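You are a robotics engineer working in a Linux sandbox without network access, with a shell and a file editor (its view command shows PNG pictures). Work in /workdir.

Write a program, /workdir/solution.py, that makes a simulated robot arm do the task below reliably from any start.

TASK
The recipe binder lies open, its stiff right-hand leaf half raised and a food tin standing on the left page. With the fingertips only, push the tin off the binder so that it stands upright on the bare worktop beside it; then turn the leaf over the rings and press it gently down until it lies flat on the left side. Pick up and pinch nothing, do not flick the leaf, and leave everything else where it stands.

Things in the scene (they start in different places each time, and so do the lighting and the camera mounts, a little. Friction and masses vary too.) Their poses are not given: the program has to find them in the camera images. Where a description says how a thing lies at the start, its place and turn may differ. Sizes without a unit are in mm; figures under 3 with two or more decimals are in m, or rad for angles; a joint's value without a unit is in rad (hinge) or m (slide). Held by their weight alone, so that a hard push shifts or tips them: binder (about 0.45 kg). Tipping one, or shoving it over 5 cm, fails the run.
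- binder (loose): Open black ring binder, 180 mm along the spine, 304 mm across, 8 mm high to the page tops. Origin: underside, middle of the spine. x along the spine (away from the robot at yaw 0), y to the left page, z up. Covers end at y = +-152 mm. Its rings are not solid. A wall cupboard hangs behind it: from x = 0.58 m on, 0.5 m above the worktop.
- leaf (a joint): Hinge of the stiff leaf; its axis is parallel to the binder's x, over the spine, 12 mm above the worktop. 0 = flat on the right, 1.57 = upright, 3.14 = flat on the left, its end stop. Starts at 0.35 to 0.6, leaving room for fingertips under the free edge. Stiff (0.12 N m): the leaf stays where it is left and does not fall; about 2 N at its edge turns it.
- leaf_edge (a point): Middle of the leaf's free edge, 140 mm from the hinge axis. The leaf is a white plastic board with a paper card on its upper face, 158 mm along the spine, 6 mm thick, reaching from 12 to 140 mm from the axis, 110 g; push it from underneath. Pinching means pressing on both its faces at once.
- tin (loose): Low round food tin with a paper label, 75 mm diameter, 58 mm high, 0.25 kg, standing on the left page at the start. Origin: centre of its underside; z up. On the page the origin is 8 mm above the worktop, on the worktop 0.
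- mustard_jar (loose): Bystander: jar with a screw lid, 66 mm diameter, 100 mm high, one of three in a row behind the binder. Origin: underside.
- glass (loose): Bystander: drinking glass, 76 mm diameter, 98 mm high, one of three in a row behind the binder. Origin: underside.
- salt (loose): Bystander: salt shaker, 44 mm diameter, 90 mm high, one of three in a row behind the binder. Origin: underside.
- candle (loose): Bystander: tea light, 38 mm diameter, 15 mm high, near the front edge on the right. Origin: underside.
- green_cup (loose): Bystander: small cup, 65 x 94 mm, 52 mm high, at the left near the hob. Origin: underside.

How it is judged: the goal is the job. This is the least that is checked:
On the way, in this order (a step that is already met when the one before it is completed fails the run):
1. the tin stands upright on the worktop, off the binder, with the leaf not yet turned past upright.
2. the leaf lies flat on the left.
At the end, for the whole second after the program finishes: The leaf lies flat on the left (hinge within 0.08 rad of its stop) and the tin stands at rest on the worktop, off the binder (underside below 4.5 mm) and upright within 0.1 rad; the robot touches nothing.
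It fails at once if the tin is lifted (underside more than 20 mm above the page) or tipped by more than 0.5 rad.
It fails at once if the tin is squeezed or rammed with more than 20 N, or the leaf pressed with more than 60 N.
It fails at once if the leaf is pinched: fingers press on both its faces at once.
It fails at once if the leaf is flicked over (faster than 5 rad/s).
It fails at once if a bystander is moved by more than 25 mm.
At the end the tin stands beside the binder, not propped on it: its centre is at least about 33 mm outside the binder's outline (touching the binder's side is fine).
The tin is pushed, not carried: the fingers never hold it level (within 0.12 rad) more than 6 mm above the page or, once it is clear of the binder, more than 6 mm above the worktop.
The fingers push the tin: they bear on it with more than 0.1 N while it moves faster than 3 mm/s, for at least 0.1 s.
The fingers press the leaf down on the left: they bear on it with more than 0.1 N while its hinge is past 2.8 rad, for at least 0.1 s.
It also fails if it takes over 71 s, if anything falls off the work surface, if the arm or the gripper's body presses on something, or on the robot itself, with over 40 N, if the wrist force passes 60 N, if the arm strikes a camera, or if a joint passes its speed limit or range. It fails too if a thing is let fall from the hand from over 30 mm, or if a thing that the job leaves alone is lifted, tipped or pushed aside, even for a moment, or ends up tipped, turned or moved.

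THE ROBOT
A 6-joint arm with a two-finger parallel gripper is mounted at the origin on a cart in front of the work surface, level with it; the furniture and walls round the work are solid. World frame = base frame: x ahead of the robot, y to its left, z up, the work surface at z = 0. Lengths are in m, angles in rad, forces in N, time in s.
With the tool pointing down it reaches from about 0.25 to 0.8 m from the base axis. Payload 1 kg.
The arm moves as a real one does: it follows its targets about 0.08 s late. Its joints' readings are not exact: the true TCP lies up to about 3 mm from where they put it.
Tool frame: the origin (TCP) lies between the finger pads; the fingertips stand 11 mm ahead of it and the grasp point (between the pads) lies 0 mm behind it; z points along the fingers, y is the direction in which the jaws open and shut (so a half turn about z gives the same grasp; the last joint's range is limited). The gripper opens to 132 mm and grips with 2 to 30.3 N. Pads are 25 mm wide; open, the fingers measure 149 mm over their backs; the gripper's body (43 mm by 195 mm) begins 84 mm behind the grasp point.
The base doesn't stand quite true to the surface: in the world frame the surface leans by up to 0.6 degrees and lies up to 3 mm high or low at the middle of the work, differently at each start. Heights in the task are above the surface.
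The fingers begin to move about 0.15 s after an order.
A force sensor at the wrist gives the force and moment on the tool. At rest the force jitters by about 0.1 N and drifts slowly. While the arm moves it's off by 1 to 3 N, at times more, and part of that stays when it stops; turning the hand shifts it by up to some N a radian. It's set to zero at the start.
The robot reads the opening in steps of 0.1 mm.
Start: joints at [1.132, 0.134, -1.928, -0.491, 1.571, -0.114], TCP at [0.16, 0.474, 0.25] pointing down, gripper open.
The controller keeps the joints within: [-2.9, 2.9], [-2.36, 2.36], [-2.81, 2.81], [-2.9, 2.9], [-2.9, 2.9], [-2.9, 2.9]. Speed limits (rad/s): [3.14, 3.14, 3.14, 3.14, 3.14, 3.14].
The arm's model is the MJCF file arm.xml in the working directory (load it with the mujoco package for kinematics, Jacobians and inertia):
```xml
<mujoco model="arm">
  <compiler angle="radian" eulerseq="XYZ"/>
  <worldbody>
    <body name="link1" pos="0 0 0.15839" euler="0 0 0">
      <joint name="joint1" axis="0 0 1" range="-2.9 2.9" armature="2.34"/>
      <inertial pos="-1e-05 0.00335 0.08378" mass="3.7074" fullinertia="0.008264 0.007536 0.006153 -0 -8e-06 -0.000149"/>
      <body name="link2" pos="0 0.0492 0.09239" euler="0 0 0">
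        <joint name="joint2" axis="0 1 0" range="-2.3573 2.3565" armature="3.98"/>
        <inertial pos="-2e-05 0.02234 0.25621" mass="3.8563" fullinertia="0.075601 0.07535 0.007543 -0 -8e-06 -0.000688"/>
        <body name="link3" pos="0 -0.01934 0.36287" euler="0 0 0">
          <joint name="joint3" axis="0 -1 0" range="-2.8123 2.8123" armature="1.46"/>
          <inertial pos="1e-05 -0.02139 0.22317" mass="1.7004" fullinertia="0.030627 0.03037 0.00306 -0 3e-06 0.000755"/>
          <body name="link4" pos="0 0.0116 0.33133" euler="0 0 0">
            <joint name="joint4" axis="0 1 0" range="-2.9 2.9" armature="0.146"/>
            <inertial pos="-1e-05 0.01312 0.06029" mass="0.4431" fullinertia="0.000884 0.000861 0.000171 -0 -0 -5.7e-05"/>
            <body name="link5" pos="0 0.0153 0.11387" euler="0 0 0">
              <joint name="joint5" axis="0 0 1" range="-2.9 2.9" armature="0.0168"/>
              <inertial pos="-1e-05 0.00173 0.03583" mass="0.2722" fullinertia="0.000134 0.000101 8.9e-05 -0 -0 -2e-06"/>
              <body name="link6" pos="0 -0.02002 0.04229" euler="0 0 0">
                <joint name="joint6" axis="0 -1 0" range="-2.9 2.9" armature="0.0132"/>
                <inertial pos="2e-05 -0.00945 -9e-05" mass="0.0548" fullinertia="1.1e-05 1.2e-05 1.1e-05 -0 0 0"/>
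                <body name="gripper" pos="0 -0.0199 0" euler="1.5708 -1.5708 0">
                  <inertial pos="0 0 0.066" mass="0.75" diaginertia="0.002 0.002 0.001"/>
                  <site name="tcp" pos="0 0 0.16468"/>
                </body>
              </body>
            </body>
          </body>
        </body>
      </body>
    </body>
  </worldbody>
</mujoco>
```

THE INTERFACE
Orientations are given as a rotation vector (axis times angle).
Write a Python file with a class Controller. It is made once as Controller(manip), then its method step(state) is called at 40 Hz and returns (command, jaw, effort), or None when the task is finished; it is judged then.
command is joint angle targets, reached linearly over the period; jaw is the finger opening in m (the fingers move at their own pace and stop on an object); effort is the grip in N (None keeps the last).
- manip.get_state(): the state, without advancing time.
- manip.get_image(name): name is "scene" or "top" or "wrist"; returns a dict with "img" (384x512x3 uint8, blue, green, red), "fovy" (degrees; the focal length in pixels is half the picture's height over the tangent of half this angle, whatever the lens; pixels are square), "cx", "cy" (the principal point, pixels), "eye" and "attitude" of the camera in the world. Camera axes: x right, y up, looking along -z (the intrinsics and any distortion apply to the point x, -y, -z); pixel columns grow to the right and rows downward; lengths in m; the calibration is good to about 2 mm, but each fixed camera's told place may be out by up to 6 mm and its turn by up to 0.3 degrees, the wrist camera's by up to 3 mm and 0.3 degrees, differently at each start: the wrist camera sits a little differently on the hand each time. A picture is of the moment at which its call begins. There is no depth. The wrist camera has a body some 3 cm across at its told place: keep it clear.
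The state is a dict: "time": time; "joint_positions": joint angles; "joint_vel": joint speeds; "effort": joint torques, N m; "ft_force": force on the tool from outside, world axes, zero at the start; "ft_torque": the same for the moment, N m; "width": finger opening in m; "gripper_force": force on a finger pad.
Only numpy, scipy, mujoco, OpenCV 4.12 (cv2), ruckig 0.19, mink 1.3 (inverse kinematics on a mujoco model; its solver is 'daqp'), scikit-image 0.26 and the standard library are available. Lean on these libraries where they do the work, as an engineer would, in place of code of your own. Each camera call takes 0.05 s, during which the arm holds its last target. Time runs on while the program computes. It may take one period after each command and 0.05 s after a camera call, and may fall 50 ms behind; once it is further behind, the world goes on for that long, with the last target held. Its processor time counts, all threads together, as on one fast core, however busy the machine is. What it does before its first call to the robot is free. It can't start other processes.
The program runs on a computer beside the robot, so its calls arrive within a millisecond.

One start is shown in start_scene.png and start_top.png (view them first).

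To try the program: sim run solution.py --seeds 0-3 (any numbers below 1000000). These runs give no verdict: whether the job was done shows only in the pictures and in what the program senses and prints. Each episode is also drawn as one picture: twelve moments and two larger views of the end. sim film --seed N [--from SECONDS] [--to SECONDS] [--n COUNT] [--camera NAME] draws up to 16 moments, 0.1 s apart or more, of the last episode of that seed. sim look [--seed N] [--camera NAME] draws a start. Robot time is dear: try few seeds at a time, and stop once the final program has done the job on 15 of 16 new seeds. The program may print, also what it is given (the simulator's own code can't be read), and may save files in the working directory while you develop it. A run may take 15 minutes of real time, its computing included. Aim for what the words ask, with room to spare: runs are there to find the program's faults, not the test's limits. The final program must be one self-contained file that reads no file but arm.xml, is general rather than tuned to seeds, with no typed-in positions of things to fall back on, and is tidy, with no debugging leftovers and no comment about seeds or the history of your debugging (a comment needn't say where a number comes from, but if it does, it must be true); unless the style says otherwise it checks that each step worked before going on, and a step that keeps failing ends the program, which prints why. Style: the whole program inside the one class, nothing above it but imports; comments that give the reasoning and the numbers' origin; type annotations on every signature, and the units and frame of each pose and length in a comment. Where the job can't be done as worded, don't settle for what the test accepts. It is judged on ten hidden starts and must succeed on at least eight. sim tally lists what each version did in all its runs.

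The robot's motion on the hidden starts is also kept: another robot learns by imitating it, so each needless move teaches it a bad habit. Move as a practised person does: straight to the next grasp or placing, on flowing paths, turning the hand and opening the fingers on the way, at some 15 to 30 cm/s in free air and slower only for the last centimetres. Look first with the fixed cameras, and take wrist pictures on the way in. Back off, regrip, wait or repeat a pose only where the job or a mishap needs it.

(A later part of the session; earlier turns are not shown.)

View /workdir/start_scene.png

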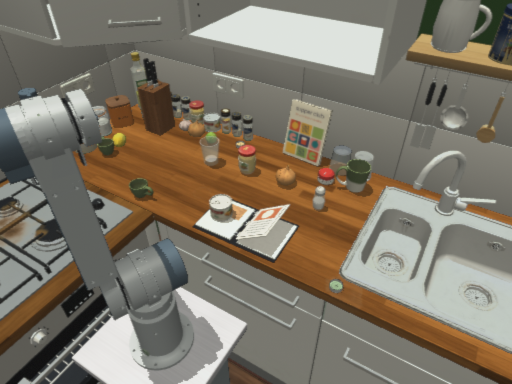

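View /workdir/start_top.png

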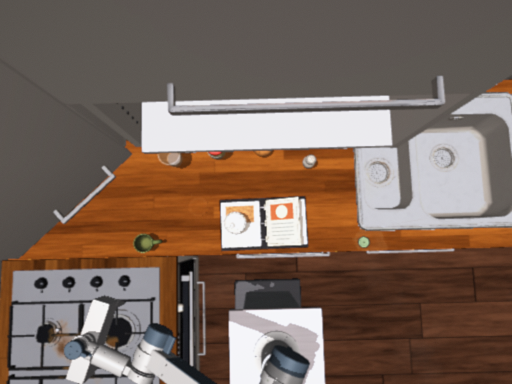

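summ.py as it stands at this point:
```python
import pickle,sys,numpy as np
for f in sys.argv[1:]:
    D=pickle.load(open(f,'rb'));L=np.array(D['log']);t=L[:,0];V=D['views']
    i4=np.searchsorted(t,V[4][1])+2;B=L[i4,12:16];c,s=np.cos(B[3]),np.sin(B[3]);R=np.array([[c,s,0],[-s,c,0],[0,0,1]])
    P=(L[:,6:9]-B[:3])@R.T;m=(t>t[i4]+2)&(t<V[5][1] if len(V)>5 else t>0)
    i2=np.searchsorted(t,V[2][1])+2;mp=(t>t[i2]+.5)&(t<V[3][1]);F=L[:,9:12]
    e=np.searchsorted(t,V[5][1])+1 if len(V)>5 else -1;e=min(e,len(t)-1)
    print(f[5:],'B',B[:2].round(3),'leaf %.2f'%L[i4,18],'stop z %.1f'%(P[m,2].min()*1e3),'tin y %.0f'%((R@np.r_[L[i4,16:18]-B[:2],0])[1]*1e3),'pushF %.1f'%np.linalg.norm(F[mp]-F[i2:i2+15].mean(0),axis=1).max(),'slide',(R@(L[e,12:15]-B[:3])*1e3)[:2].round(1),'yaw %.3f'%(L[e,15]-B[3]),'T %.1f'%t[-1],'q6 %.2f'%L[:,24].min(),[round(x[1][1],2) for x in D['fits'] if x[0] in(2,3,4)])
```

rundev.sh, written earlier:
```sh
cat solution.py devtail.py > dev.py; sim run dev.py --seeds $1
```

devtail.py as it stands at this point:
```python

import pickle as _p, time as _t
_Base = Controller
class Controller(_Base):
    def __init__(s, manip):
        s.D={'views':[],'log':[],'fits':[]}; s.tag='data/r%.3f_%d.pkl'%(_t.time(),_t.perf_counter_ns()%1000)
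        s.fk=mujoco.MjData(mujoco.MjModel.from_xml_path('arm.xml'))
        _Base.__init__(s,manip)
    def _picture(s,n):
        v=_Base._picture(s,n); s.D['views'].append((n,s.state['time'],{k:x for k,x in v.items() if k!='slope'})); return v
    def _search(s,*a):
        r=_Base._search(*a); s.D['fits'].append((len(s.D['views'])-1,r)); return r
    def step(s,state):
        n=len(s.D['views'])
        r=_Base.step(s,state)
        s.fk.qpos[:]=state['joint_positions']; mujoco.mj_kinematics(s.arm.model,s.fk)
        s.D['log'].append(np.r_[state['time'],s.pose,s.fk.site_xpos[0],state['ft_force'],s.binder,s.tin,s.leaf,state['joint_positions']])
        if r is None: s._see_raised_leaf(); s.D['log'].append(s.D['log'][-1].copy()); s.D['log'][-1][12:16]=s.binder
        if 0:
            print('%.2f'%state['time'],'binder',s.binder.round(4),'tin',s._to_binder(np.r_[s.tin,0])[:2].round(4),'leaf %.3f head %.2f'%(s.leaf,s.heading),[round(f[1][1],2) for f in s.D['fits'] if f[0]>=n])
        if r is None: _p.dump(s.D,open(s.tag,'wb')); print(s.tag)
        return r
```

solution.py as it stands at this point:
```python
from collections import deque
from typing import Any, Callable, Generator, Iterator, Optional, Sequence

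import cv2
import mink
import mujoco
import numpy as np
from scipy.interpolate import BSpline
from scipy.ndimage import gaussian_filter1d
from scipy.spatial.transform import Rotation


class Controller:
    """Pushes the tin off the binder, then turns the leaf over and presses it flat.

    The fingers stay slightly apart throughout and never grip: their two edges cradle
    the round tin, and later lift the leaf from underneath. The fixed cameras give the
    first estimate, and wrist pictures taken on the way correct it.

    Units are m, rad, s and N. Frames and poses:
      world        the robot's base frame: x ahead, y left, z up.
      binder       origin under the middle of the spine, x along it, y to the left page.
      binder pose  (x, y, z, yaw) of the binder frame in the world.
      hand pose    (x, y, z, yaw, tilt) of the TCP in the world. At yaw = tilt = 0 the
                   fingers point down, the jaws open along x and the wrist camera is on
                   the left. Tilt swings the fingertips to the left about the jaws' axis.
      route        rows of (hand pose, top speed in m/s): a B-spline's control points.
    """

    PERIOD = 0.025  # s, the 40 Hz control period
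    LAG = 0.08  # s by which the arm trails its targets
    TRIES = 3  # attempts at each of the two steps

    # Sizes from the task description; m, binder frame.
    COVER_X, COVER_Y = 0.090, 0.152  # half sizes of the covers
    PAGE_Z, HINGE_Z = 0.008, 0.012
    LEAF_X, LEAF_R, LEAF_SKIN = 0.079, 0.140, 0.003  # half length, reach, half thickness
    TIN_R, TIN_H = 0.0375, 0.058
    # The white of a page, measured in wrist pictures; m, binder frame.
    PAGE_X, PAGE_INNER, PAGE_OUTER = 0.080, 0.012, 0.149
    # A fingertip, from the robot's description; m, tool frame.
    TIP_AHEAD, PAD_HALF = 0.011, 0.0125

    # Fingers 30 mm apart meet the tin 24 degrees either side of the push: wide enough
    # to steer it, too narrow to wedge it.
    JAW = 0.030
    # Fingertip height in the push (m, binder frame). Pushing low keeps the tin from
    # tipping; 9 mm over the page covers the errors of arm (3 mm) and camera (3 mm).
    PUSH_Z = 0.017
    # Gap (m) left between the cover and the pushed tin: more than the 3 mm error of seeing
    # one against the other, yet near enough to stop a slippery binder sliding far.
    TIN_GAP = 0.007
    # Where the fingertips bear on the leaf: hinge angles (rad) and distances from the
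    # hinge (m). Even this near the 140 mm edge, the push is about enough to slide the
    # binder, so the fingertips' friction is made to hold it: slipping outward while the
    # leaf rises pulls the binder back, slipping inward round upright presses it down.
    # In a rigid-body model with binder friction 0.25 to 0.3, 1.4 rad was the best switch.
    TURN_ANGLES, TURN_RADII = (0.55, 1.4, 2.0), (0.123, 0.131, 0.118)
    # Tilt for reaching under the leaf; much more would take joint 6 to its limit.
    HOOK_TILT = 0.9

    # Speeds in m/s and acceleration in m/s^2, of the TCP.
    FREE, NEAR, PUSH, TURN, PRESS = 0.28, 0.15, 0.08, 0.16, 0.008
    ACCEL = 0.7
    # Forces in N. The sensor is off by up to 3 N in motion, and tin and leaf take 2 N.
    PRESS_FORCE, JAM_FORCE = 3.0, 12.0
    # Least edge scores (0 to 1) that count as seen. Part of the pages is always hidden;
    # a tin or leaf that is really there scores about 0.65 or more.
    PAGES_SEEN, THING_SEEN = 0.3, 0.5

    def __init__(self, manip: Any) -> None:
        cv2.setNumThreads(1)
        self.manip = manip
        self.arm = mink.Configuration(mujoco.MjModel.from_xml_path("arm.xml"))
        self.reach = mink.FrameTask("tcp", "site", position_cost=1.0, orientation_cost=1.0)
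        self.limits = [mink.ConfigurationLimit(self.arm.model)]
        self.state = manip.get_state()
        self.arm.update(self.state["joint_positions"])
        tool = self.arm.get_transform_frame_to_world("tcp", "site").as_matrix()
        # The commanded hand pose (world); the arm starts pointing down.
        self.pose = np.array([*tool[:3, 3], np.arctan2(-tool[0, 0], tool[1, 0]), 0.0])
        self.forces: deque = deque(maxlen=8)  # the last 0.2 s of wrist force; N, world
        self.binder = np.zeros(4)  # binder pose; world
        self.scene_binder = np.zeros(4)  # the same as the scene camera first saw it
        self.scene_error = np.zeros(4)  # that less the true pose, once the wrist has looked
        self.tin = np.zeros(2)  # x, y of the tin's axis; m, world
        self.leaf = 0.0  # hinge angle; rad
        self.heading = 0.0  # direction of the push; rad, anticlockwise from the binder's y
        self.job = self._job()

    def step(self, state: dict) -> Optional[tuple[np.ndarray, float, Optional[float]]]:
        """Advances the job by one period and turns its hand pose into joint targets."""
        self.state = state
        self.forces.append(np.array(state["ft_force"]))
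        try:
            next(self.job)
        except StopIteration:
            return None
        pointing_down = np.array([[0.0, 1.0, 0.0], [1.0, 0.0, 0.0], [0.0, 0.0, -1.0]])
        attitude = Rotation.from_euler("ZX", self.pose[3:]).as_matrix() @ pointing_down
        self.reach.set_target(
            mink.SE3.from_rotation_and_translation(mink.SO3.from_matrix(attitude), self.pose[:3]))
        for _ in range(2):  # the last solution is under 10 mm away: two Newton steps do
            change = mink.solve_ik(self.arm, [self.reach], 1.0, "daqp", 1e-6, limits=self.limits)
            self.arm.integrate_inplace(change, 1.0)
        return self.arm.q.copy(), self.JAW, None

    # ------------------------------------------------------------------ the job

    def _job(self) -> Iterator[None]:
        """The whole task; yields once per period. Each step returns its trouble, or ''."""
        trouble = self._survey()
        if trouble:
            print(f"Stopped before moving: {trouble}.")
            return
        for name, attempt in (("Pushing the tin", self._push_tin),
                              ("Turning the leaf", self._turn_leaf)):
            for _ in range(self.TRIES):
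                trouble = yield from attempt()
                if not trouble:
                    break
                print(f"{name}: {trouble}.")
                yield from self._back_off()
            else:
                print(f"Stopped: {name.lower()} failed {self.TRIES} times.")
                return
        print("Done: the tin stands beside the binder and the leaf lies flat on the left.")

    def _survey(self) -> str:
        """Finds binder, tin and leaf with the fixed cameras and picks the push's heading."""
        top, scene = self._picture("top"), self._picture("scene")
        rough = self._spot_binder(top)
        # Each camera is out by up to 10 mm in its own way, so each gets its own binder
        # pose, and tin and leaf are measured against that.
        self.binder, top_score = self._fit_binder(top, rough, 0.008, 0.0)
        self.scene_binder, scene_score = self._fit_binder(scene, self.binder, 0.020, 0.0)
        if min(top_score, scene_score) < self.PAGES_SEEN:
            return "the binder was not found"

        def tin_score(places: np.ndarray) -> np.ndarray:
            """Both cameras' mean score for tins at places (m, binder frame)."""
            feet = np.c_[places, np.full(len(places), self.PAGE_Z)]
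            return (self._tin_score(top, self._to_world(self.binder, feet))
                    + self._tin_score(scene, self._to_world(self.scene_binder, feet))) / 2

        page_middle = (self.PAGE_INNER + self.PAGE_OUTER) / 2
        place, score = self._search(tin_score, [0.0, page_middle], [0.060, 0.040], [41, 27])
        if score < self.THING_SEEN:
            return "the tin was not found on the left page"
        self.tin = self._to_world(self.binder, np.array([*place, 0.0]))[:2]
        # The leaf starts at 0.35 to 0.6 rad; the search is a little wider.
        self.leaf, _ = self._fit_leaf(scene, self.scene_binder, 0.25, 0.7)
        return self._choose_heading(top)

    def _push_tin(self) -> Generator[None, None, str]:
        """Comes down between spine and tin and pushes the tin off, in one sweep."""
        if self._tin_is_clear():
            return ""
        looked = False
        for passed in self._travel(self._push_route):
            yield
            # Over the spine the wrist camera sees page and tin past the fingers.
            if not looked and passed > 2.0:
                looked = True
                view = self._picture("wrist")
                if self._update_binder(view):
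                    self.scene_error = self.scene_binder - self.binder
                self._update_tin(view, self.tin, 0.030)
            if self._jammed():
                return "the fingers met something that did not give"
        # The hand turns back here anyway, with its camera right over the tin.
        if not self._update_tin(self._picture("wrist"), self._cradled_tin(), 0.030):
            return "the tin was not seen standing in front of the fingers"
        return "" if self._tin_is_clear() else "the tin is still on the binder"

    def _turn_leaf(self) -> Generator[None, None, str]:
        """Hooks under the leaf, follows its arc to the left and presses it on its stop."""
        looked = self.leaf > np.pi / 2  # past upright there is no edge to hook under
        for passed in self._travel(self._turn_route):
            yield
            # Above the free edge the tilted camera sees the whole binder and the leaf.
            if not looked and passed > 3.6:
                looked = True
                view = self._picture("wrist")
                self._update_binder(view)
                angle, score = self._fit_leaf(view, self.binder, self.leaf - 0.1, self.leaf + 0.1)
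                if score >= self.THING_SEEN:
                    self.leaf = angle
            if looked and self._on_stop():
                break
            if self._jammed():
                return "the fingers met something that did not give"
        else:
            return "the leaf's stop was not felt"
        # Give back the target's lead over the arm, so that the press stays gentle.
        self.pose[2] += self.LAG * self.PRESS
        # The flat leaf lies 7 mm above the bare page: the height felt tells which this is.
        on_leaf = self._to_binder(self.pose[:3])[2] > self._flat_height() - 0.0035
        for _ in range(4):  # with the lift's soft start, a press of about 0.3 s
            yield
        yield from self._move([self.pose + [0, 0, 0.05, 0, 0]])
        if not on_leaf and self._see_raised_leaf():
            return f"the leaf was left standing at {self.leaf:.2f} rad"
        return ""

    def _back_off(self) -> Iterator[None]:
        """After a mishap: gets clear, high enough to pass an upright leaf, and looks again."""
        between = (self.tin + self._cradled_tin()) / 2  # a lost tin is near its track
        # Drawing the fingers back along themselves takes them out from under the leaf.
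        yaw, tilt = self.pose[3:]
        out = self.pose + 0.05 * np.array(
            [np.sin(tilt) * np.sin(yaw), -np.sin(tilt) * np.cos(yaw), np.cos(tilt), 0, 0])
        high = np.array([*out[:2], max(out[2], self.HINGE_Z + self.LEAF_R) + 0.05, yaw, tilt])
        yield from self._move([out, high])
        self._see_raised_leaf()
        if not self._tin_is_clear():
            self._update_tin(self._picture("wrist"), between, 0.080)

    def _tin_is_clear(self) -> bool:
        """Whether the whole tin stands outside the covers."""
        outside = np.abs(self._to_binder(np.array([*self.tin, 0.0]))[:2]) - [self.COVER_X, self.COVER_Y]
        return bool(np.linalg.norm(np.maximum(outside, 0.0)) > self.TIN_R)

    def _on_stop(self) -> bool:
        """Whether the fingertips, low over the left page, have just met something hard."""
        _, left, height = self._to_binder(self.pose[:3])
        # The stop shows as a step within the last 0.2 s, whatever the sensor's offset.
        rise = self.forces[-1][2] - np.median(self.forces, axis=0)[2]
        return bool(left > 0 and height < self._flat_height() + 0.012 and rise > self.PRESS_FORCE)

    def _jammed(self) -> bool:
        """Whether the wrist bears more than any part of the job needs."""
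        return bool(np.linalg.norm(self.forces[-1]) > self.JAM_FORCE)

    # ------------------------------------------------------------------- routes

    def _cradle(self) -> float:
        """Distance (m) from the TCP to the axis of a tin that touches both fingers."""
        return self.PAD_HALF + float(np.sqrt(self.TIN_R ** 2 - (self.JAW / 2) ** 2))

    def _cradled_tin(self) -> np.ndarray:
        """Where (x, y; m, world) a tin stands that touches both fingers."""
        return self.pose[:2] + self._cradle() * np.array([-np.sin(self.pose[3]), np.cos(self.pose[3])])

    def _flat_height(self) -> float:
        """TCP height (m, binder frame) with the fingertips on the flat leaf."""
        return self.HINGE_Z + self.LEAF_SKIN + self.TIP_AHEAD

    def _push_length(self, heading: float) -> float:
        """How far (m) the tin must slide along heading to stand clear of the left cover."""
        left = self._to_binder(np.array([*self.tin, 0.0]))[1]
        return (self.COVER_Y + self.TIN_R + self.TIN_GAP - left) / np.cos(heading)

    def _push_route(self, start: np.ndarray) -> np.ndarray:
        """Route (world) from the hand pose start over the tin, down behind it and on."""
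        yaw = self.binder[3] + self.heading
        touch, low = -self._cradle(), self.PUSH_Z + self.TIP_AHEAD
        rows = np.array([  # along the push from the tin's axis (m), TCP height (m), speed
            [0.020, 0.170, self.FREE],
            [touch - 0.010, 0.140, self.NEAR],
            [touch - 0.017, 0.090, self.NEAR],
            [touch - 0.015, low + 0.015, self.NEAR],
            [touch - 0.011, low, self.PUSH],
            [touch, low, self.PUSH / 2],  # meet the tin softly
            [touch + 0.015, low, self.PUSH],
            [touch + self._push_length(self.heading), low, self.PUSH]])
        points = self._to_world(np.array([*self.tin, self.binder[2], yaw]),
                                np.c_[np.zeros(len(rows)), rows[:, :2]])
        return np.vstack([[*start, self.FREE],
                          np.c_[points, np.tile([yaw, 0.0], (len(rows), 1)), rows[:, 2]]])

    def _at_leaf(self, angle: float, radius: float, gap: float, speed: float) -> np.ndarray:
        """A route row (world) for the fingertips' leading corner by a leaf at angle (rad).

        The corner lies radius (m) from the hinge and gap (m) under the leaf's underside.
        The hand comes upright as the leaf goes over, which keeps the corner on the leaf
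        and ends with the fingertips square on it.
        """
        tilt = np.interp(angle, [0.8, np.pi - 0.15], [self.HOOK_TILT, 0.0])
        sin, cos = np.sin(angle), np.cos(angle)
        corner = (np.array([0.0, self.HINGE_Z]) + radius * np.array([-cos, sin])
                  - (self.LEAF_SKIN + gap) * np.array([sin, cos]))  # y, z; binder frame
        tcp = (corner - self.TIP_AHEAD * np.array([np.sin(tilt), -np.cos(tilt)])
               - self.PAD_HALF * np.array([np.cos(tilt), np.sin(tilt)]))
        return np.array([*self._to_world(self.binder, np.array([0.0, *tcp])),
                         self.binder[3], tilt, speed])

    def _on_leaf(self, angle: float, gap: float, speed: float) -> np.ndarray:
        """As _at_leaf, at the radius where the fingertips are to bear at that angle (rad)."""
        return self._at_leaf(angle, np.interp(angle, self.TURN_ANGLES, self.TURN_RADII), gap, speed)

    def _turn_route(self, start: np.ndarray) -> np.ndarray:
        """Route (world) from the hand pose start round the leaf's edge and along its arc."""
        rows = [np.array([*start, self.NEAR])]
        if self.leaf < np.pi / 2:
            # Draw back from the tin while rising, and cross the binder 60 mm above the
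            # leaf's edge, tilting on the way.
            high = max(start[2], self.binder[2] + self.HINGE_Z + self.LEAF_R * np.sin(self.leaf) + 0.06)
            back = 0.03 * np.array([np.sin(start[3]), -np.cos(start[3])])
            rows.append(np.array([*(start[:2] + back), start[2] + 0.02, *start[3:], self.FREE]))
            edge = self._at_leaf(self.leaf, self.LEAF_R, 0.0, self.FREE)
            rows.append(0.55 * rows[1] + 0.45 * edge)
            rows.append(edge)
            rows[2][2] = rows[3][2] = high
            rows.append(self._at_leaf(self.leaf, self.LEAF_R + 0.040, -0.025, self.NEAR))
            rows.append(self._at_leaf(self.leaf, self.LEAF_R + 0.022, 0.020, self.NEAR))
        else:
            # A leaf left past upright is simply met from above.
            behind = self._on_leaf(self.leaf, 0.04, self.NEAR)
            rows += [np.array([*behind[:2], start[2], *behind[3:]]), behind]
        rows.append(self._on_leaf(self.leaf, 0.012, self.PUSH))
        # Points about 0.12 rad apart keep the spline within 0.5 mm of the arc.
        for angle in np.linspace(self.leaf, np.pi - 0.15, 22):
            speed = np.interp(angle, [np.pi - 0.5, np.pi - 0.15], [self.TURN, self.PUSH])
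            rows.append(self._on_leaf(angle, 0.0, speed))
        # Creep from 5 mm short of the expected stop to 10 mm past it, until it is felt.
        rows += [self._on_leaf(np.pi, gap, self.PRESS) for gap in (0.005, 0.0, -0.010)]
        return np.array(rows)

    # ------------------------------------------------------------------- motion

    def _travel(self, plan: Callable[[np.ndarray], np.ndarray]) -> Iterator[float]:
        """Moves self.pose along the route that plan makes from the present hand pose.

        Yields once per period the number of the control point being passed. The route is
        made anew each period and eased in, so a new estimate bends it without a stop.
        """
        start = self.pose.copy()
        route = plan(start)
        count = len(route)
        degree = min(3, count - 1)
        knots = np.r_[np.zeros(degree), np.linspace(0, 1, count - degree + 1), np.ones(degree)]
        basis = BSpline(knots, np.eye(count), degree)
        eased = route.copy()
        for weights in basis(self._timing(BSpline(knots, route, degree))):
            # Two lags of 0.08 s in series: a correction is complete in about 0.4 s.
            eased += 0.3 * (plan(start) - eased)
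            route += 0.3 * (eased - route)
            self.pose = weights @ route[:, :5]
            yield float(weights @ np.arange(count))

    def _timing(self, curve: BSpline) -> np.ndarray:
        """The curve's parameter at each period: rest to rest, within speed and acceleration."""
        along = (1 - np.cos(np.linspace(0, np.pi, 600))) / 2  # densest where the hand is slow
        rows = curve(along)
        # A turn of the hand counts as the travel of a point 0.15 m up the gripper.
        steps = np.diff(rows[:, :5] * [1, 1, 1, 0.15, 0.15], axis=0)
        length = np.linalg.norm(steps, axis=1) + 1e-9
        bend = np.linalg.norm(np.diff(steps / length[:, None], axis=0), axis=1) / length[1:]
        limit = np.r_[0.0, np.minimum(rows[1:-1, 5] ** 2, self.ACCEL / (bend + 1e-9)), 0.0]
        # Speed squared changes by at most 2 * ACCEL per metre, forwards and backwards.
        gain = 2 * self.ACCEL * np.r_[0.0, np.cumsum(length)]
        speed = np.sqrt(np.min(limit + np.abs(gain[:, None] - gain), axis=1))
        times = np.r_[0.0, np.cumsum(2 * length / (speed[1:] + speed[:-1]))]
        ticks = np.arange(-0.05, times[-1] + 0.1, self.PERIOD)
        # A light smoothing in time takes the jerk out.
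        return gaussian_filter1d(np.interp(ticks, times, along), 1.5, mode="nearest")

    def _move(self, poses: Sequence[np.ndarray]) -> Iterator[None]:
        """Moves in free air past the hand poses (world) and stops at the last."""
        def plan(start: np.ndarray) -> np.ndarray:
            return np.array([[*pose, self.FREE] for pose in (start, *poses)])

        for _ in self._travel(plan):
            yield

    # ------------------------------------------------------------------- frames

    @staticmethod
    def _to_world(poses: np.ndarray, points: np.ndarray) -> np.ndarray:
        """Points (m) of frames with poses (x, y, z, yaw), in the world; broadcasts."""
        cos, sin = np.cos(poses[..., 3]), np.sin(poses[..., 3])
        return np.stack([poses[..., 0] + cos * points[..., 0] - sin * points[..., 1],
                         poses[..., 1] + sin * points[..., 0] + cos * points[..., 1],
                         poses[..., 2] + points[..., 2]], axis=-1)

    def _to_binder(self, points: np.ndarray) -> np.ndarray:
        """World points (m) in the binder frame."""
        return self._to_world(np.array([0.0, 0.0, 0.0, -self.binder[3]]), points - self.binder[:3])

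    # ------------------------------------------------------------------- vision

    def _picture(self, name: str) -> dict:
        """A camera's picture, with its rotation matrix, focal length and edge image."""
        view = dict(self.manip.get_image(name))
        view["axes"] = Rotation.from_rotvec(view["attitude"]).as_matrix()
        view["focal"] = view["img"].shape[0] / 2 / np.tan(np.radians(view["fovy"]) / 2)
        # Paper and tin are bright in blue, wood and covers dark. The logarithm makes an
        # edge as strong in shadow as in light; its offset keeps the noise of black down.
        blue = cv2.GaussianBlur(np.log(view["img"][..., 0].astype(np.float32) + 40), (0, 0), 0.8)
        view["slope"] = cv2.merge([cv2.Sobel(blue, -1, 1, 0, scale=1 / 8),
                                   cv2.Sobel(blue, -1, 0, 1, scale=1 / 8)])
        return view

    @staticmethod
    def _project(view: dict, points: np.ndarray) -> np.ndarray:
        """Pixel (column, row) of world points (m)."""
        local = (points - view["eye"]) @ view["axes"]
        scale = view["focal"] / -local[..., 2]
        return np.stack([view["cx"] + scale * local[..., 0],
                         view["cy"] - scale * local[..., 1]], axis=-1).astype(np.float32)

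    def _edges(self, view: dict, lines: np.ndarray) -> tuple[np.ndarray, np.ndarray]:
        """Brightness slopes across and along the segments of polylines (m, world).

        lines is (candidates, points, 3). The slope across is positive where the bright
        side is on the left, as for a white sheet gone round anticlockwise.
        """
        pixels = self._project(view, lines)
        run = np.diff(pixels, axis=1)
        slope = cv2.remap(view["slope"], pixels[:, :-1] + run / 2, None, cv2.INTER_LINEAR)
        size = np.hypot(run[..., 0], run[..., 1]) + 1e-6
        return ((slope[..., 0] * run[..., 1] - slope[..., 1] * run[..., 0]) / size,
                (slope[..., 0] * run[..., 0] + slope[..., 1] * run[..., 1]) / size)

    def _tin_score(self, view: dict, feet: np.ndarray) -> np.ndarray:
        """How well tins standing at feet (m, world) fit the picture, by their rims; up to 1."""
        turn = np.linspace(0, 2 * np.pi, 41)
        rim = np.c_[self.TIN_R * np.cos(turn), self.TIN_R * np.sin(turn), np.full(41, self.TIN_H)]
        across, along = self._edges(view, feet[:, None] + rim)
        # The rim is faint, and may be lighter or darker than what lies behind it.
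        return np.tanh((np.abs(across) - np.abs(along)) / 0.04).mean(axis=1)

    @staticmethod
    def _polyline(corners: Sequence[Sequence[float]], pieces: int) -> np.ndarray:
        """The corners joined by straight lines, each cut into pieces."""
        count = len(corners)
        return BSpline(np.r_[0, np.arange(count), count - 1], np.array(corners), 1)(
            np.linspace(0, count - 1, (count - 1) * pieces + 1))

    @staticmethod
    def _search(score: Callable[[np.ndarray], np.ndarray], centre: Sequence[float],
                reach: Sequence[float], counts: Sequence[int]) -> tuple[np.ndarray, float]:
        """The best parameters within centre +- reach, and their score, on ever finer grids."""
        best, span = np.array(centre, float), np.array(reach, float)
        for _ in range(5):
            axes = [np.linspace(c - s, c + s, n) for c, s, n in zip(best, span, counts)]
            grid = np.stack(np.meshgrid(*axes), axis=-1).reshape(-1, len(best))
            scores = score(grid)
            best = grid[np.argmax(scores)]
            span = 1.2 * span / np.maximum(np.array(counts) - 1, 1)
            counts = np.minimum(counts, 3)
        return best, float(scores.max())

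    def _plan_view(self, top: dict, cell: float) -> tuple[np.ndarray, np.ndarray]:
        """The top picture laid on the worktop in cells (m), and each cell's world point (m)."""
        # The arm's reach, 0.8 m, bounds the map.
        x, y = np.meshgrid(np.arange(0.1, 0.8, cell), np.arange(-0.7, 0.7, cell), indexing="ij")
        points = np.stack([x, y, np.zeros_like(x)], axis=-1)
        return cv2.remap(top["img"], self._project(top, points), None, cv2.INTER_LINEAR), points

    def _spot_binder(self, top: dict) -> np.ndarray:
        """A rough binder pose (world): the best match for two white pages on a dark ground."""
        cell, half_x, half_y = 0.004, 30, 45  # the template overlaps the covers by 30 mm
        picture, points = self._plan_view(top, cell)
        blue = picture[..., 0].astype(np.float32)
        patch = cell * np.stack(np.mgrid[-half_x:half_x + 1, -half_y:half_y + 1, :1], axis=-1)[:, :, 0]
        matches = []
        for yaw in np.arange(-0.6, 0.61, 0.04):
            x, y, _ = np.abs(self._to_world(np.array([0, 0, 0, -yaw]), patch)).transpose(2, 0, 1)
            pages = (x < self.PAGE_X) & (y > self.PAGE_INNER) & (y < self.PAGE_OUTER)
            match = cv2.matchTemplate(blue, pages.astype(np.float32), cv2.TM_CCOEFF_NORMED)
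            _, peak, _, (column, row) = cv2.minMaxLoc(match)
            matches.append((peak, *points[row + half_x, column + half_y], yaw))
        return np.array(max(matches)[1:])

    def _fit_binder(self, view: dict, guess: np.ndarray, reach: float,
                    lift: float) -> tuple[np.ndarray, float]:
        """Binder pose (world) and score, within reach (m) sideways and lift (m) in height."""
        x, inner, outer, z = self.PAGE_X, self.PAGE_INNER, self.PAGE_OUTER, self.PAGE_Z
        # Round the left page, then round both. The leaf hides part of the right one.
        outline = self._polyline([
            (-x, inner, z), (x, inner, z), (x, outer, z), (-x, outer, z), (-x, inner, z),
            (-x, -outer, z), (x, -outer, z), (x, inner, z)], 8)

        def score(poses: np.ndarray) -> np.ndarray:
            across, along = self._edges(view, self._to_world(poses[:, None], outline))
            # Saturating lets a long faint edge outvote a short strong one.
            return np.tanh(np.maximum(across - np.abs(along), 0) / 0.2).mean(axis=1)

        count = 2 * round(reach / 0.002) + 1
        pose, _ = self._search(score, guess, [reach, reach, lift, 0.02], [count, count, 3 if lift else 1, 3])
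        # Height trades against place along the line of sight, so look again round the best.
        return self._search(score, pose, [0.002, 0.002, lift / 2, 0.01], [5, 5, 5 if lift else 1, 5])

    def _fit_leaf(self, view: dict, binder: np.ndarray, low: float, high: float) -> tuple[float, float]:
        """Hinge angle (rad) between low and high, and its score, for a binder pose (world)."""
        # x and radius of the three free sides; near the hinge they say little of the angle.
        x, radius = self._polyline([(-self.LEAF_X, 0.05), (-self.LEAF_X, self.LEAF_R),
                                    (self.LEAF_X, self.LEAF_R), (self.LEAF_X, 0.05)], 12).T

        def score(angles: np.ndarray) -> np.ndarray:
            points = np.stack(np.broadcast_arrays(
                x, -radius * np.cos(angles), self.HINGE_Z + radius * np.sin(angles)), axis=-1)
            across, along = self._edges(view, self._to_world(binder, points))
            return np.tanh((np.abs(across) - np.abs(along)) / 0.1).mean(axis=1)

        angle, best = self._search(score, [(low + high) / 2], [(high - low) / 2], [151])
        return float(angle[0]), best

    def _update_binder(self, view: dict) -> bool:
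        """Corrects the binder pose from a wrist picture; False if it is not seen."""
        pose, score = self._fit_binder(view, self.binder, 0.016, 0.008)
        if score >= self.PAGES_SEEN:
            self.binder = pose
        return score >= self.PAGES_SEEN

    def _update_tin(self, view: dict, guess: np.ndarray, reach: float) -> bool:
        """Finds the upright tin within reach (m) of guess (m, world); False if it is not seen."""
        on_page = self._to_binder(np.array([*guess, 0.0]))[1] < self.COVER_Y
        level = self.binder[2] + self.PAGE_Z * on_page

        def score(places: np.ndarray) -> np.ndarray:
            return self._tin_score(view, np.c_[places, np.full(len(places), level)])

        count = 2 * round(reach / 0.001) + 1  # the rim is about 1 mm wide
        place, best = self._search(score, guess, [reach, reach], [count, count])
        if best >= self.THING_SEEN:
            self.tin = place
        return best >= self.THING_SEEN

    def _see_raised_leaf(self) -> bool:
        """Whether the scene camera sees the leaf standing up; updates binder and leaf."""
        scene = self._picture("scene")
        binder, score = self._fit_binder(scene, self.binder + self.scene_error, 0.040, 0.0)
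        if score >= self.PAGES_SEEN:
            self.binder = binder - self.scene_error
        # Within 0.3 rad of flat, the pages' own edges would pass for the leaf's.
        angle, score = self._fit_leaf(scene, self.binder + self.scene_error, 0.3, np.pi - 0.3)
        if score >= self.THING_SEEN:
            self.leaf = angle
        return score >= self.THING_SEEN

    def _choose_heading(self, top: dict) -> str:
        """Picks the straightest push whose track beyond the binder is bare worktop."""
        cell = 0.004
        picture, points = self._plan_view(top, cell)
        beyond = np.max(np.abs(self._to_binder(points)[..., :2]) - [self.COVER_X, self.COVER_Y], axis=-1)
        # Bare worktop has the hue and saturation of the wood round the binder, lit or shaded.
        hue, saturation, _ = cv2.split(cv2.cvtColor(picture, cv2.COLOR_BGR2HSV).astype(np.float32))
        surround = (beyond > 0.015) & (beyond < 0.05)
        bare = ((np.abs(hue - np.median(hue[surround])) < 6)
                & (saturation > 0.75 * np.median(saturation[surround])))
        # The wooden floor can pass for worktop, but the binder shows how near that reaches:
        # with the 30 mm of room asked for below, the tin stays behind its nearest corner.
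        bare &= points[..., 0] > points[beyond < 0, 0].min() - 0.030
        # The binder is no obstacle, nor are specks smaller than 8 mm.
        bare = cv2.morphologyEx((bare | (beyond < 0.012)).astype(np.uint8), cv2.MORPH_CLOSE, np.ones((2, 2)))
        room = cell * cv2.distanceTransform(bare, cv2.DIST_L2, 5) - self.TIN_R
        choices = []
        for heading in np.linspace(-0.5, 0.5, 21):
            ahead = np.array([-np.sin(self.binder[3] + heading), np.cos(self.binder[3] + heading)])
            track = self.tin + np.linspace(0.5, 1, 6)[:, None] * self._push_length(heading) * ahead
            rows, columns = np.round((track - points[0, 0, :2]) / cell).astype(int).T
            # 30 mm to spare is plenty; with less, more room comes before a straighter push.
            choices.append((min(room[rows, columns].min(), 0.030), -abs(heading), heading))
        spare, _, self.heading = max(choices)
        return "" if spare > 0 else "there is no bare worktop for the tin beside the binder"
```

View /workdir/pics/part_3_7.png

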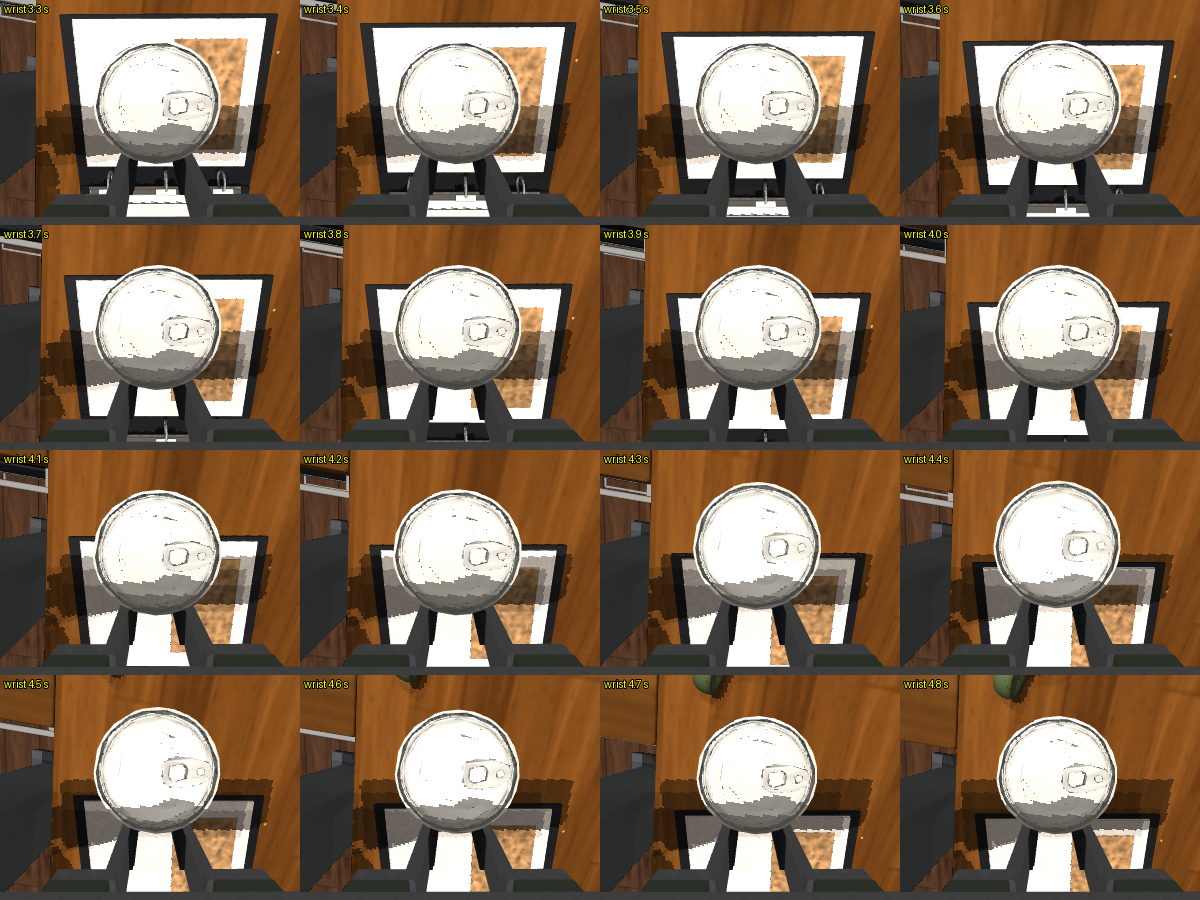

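```bash
cd /workdir; python - <<'E'
s=open('solution.py').read()
def rep(a,b):
    global s
    assert s.count(a)==1,a
    s=s.replace(a,b)
rep('''        self.state = manip.get_state()
        self.arm.update(self.state["joint_positions"])''','''        self.arm.update(manip.get_state()["joint_positions"])''')
rep("        self.state = state\n","")
rep("    # In a rigid-body model with binder friction 0.25 to 0.3, 1.4 rad was the best switch.","    # The switch belongs near atan(1 / friction): 1.4 rad suits the slipperiest worktops.")
rep("# Speeds in m/s and acceleration in m/s^2, of the TCP.","# The hand's speeds (m/s) and acceleration (m/s^2). TURN swings the leaf at about\n    # 1.1 rad/s; PRESS is a creep because the arm on the stop is stiff, some 10 N per mm.")
rep("Two lags of 0.08 s in series","Two lags of 0.07 s in series")
rep("height < self._flat_height() + 0.012 and","height < self._flat_height() + 0.006 and")
rep("that less the true pose, once the wrist has looked","that less the wrist camera's binder pose")
rep('''        outside = np.abs(self._to_binder(np.array([*self.tin, 0.0]))[:2]) - [self.COVER_X, self.COVER_Y]
''','''        outside = np.abs(self._tin_place()) - [self.COVER_X, self.COVER_Y]
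''')
rep('''    def _tin_is_clear(''','''    def _tin_place(self) -> np.ndarray:
        """The tin's x, y (m, binder frame)."""
        return self._to_binder(np.array([*self.tin, 0.0]))[:2]

    def _tin_is_clear(''')
rep('''        left = self._to_binder(np.array([*self.tin, 0.0]))[1]
        return (self.COVER_Y + self.TIN_R + self.TIN_GAP - left) / np.cos(heading)''','''        return (self.COVER_Y + self.TIN_R + self.TIN_GAP - self._tin_place()[1]) / np.cos(heading)''')
rep('''        return self.pose[:2] + self._cradle() * np.array([-np.sin(self.pose[3]), np.cos(self.pose[3])])''','''        return self.pose[:2] + self._cradle() * self._left(self.pose[3])''')
rep('''            back = 0.03 * np.array([np.sin(start[3]), -np.cos(start[3])])
            rows.append(np.array([*(start[:2] + back), start[2] + 0.02, *start[3:], self.FREE]))''','''            back = start[:2] - 0.03 * self._left(start[3])
            rows.append(np.array([*back, start[2] + 0.02, *start[3:], self.FREE]))''')
rep('''            high = max(start[2], self.binder[2] + self.HINGE_Z + self.LEAF_R * np.sin(self.leaf) + 0.06)
''','''            edge_z = self.binder[2] + self.HINGE_Z + self.LEAF_R * np.sin(self.leaf)
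''')
rep("rows[2][2] = rows[3][2] = high\n","rows[2][2] = rows[3][2] = max(start[2], edge_z + 0.06)\n            # Swing round the edge, some 25 mm clear of it, and in underneath.\n")
rep('''        out = self.pose + 0.05 * np.array(
            [np.sin(tilt) * np.sin(yaw), -np.sin(tilt) * np.cos(yaw), np.cos(tilt), 0, 0])''','''        out = self.pose + 0.05 * np.array([*(-np.sin(tilt) * self._left(yaw)), np.cos(tilt), 0, 0])''')
rep('''            ahead = np.array([-np.sin(self.binder[3] + heading), np.cos(self.binder[3] + heading)])
            track = self.tin + np.linspace(0.5, 1, 6)[:, None] * self._push_length(heading) * ahead''','''            push = self._push_length(heading) * self._left(self.binder[3] + heading)
            track = self.tin + np.linspace(0.5, 1, 6)[:, None] * push''')
rep('''    @staticmethod
    def _to_world(''','''    @staticmethod
    def _left(yaw: float) -> np.ndarray:
        """The y axis (x, y; world) of a frame turned by yaw (rad)."""
        return np.array([-np.sin(yaw), np.cos(yaw)])

    @staticmethod
    def _to_world(''')
rep('''        patch = cell * np.stack(np.mgrid[-half_x:half_x + 1, -half_y:half_y + 1, :1], axis=-1)[:, :, 0]''','''        patch = points[:2 * half_x + 1, :2 * half_y + 1] - points[half_x, half_y]''')
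rep('''        count = 2 * round(reach / 0.002) + 1
        pose, _ = self._search(score, guess, [reach, reach, lift, 0.02], [count, count, 3 if lift else 1, 3])''','''        count, levels = 2 * round(reach / 0.002) + 1, 3 if lift else 1
        pose, _ = self._search(score, guess, [reach, reach, lift, 0.02], [count, count, levels, 3])''')
rep("[5, 5, 5 if lift else 1, 5])","[5, 5, 2 * levels - 1, 5])")
rep('''low: float, high: float) -> tuple[float, float]:''','''low: float,
                  high: float) -> tuple[float, float]:''')
rep('''        beyond = np.max(np.abs(self._to_binder(points)[..., :2]) - [self.COVER_X, self.COVER_Y], axis=-1)''','''        x, y, _ = np.abs(self._to_binder(points)).transpose(2, 0, 1)
        beyond = np.maximum(x - self.COVER_X, y - self.COVER_Y)  # m outside the covers''')
rep('''        bare = cv2.morphologyEx((bare | (beyond < 0.012)).astype(np.uint8), cv2.MORPH_CLOSE, np.ones((2, 2)))''','''        bare |= beyond < 0.012
        bare = cv2.morphologyEx(bare.astype(np.uint8), cv2.MORPH_CLOSE, np.ones((2, 2)))''')
rep("# along the push from the tin's axis (m), TCP height (m), speed","# TCP along the push from the tin (m), height (m, binder frame), speed")
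open('solution.py','w').write(s)
t=open('devtail.py').read().replace("        n=len(s.D['views'])\n","        n=len(s.D['views']); s.state=state\n")
open('devtail.py','w').write(t)
open('fault.py','w').write(s+t.replace("if 0:","if len(s.D['views'])>n:")+'''
_Dev=Controller
class Controller(_Dev):
    np_=0;nt=0
    def _push_tin(s):
        s.np_+=1; s.TIN_GAP=-.045 if s.np_==1 else .007
        return (yield from _Dev._push_tin(s))
    def _turn_leaf(s):
        s.nt+=1; s.TURN_RADII=(.123,.156,.150) if s.nt==1 else _Base.TURN_RADII
        s.TURN_ANGLES=(.9,1.4,2.) if s.nt==1 else _Base.TURN_ANGLES
        return (yield from _Dev._turn_leaf(s))
''')
E
awk 'length>100{print FNR": "$0}' solution.py; sim run fault.py --seeds 2
```

```text
seed 2: ran (23.8 s)
  peaks (forces smoothed over 0.04 s; joint_speed as a share of its limit): {'wrist_N': 7.19, 'joint_speed': 0.42}
  printed:
    0.00 binder [ 0.4853  0.0565  0.     -0.0156] tin [0.0126 0.0924] leaf 0.419 head 0.00 [0.86, 0.87, 0.65, 0.65, 0.91, 0.93]
    2.42 binder [ 0.4826  0.0512 -0.0035 -0.031 ] tin [0.017  0.0921] leaf 0.419 head 0.00 [0.48, 0.48, 0.81]
    Pushing the tin: the tin is still on the binder.
    4.28 binder [ 0.4826  0.0512 -0.0035 -0.031 ] tin [0.0189 0.1426] leaf 0.419 head 0.00 [0.9]
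    5.53 binder [ 0.4828  0.0512 -0.0035 -0.0345] tin [0.0172 0.1425] leaf 0.419 head 0.00 [0.68, 0.68, 0.46, 0.84]
    6.47 binder [ 0.4819  0.0512 -0.004  -0.0338] tin [0.0183 0.142 ] leaf 0.419 head 0.00 [0.38, 0.38, 0.84]
    8.35 binder [ 0.4819  0.0512 -0.004  -0.0338] tin [0.02   0.1946] leaf 0.419 head 0.00 [0.9]
    10.07 binder [ 0.482   0.0496 -0.0023 -0.0396] tin [0.0187 0.1964] leaf 0.419 head 0.00 [0.48, 0.48, 0.85]
    Turning the leaf: the leaf was left standing at 1.10 rad.
    16.02 binder [ 0.482   0.05   -0.0023 -0.0232] tin [0.022  0.1957] leaf 1.100 head 0.00 [0.71, 0.71, 0.85]
    17.12 binder [ 0.4816  0.0502 -0.0023 -0.0238] tin [0.0223 0.1955] leaf 1.105 head 0.00 [0.76, 0.76, 0.9]
    18.50 binder [ 0.484   0.052  -0.0029 -0.02  ] tin [0.0206 0.1935] leaf 1.139 head 0.00 [0.48, 0.49, 0.73]
    Done: the tin stands beside the binder and the leaf lies flat on the left.
    22.45 binder [ 0.4859  0.0513 -0.0029 -0.0553] tin [0.0119 0.1947] leaf 1.139 head 0.00 [0.74, 0.74, 0.31]
    data/r1799220251.447_926.pkl
seed 2 drawn, picture: /workdir/pics/film_28_2.png
1 run
```

View /workdir/pics/film_28_2.png

```bash
cd /workdir; mkdir -p old; mv data/r* old/; sh rundev.sh 100-105 | grep -v "data/\|printed\|drawn"; python summ.py data/r*
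```

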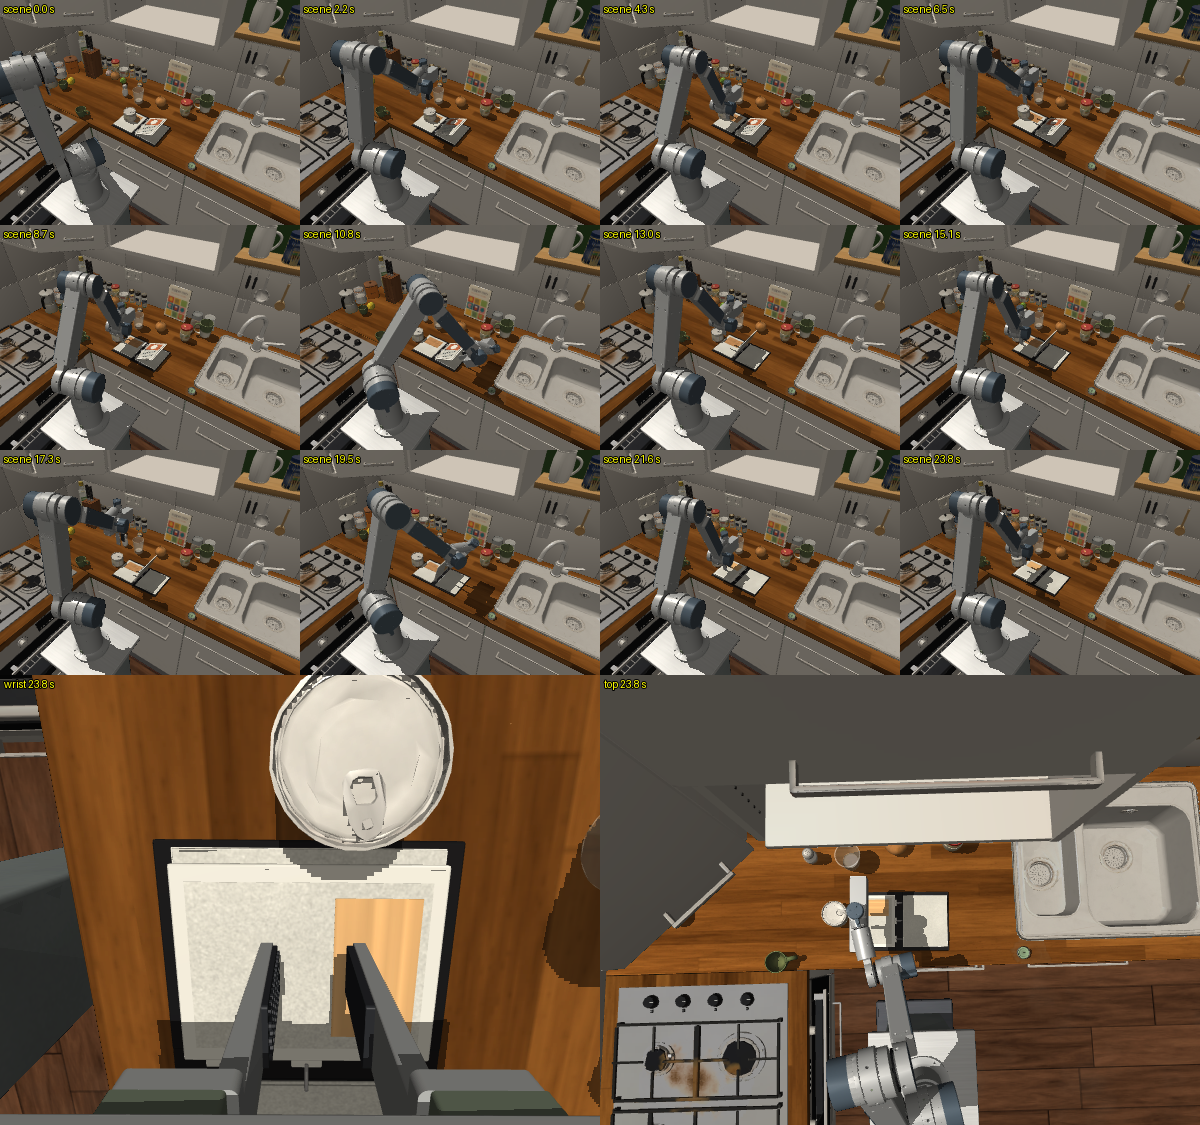

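```text
seed 100: ran (12.5 s)
  peaks (forces smoothed over 0.04 s; joint_speed as a share of its limit): {'wrist_N': 5.82, 'joint_speed': 0.42}
    Done: the tin stands beside the binder and the leaf lies flat on the left.
seed 101: ran (12.55 s)
  peaks (forces smoothed over 0.04 s; joint_speed as a share of its limit): {'wrist_N': 5.11, 'joint_speed': 0.45}
    Done: the tin stands beside the binder and the leaf lies flat on the left.
seed 102: ran (12.8 s)
  peaks (forces smoothed over 0.04 s; joint_speed as a share of its limit): {'wrist_N': 5.75, 'joint_speed': 0.43}
    Done: the tin stands beside the binder and the leaf lies flat on the left.
seed 103: ran (12.7 s)
  peaks (forces smoothed over 0.04 s; joint_speed as a share of its limit): {'wrist_N': 7.79, 'joint_speed': 0.43}
    Done: the tin stands beside the binder and the leaf lies flat on the left.
seed 104: ran (12.95 s)
  peaks (forces smoothed over 0.04 s; joint_speed as a share of its limit): {'wrist_N': 8.83, 'joint_speed': 0.45}
    Done: the tin stands beside the binder and the leaf lies flat on the left.
seed 105: ran (13.05 s)
  peaks (forces smoothed over 0.04 s; joint_speed as a share of its limit): {'wrist_N': 6.69, 'joint_speed': 0.43}
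    Done: the tin stands beside the binder and the leaf lies flat on the left.
6 run
r1799220300.759_762.pkl B [0.466 0.07 ] leaf 0.53 stop z 27.8 tin y 194 pushF 4.9 slide [3.3 0.2] yaw -0.010 T 11.3 q6 -2.50 [0.44, 0.44, 0.74, 0.95, 0.56, 0.56, 0.74]
r1799220300.786_816.pkl B [0.486 0.1  ] leaf 0.52 stop z 27.7 tin y 195 pushF 3.5 slide [3.2 5.4] yaw -0.002 T 11.2 q6 -2.42 [0.37, 0.37, 0.64, 0.93, 0.54, 0.54, 0.7]
r1799220300.823_192.pkl B [0.474 0.009] leaf 0.59 stop z 26.8 tin y 197 pushF 2.2 slide [-0.3  5.1] yaw -0.015 T 11.4 q6 -2.39 [0.51, 0.51, 0.8, 0.98, 0.54, 0.57, 0.77]
r1799220301.234_536.pkl B [ 0.485 -0.023] leaf 0.62 stop z 27.0 tin y 196 pushF 2.8 slide [2.5 2.8] yaw 0.005 T 11.2 q6 -2.56 [0.49, 0.49, 0.81, 0.88, 0.62, 0.62, 0.64]
r1799220326.058_544.pkl B [ 0.46  -0.022] leaf 0.50 stop z 26.8 tin y 197 pushF 3.6 slide [ 3.2 -0.5] yaw -0.013 T 11.6 q6 -2.58 [0.46, 0.46, 0.83, 0.77, 0.53, 0.53, 0.74]
r1799220327.543_483.pkl B [0.499 0.013] leaf 0.50 stop z 25.4 tin y 199 pushF 4.0 slide [1. 0.] yaw -0.004 T 11.7 q6 -2.46 [0.46, 0.46, 0.81, 0.95, 0.6, 0.6, 0.76]
```

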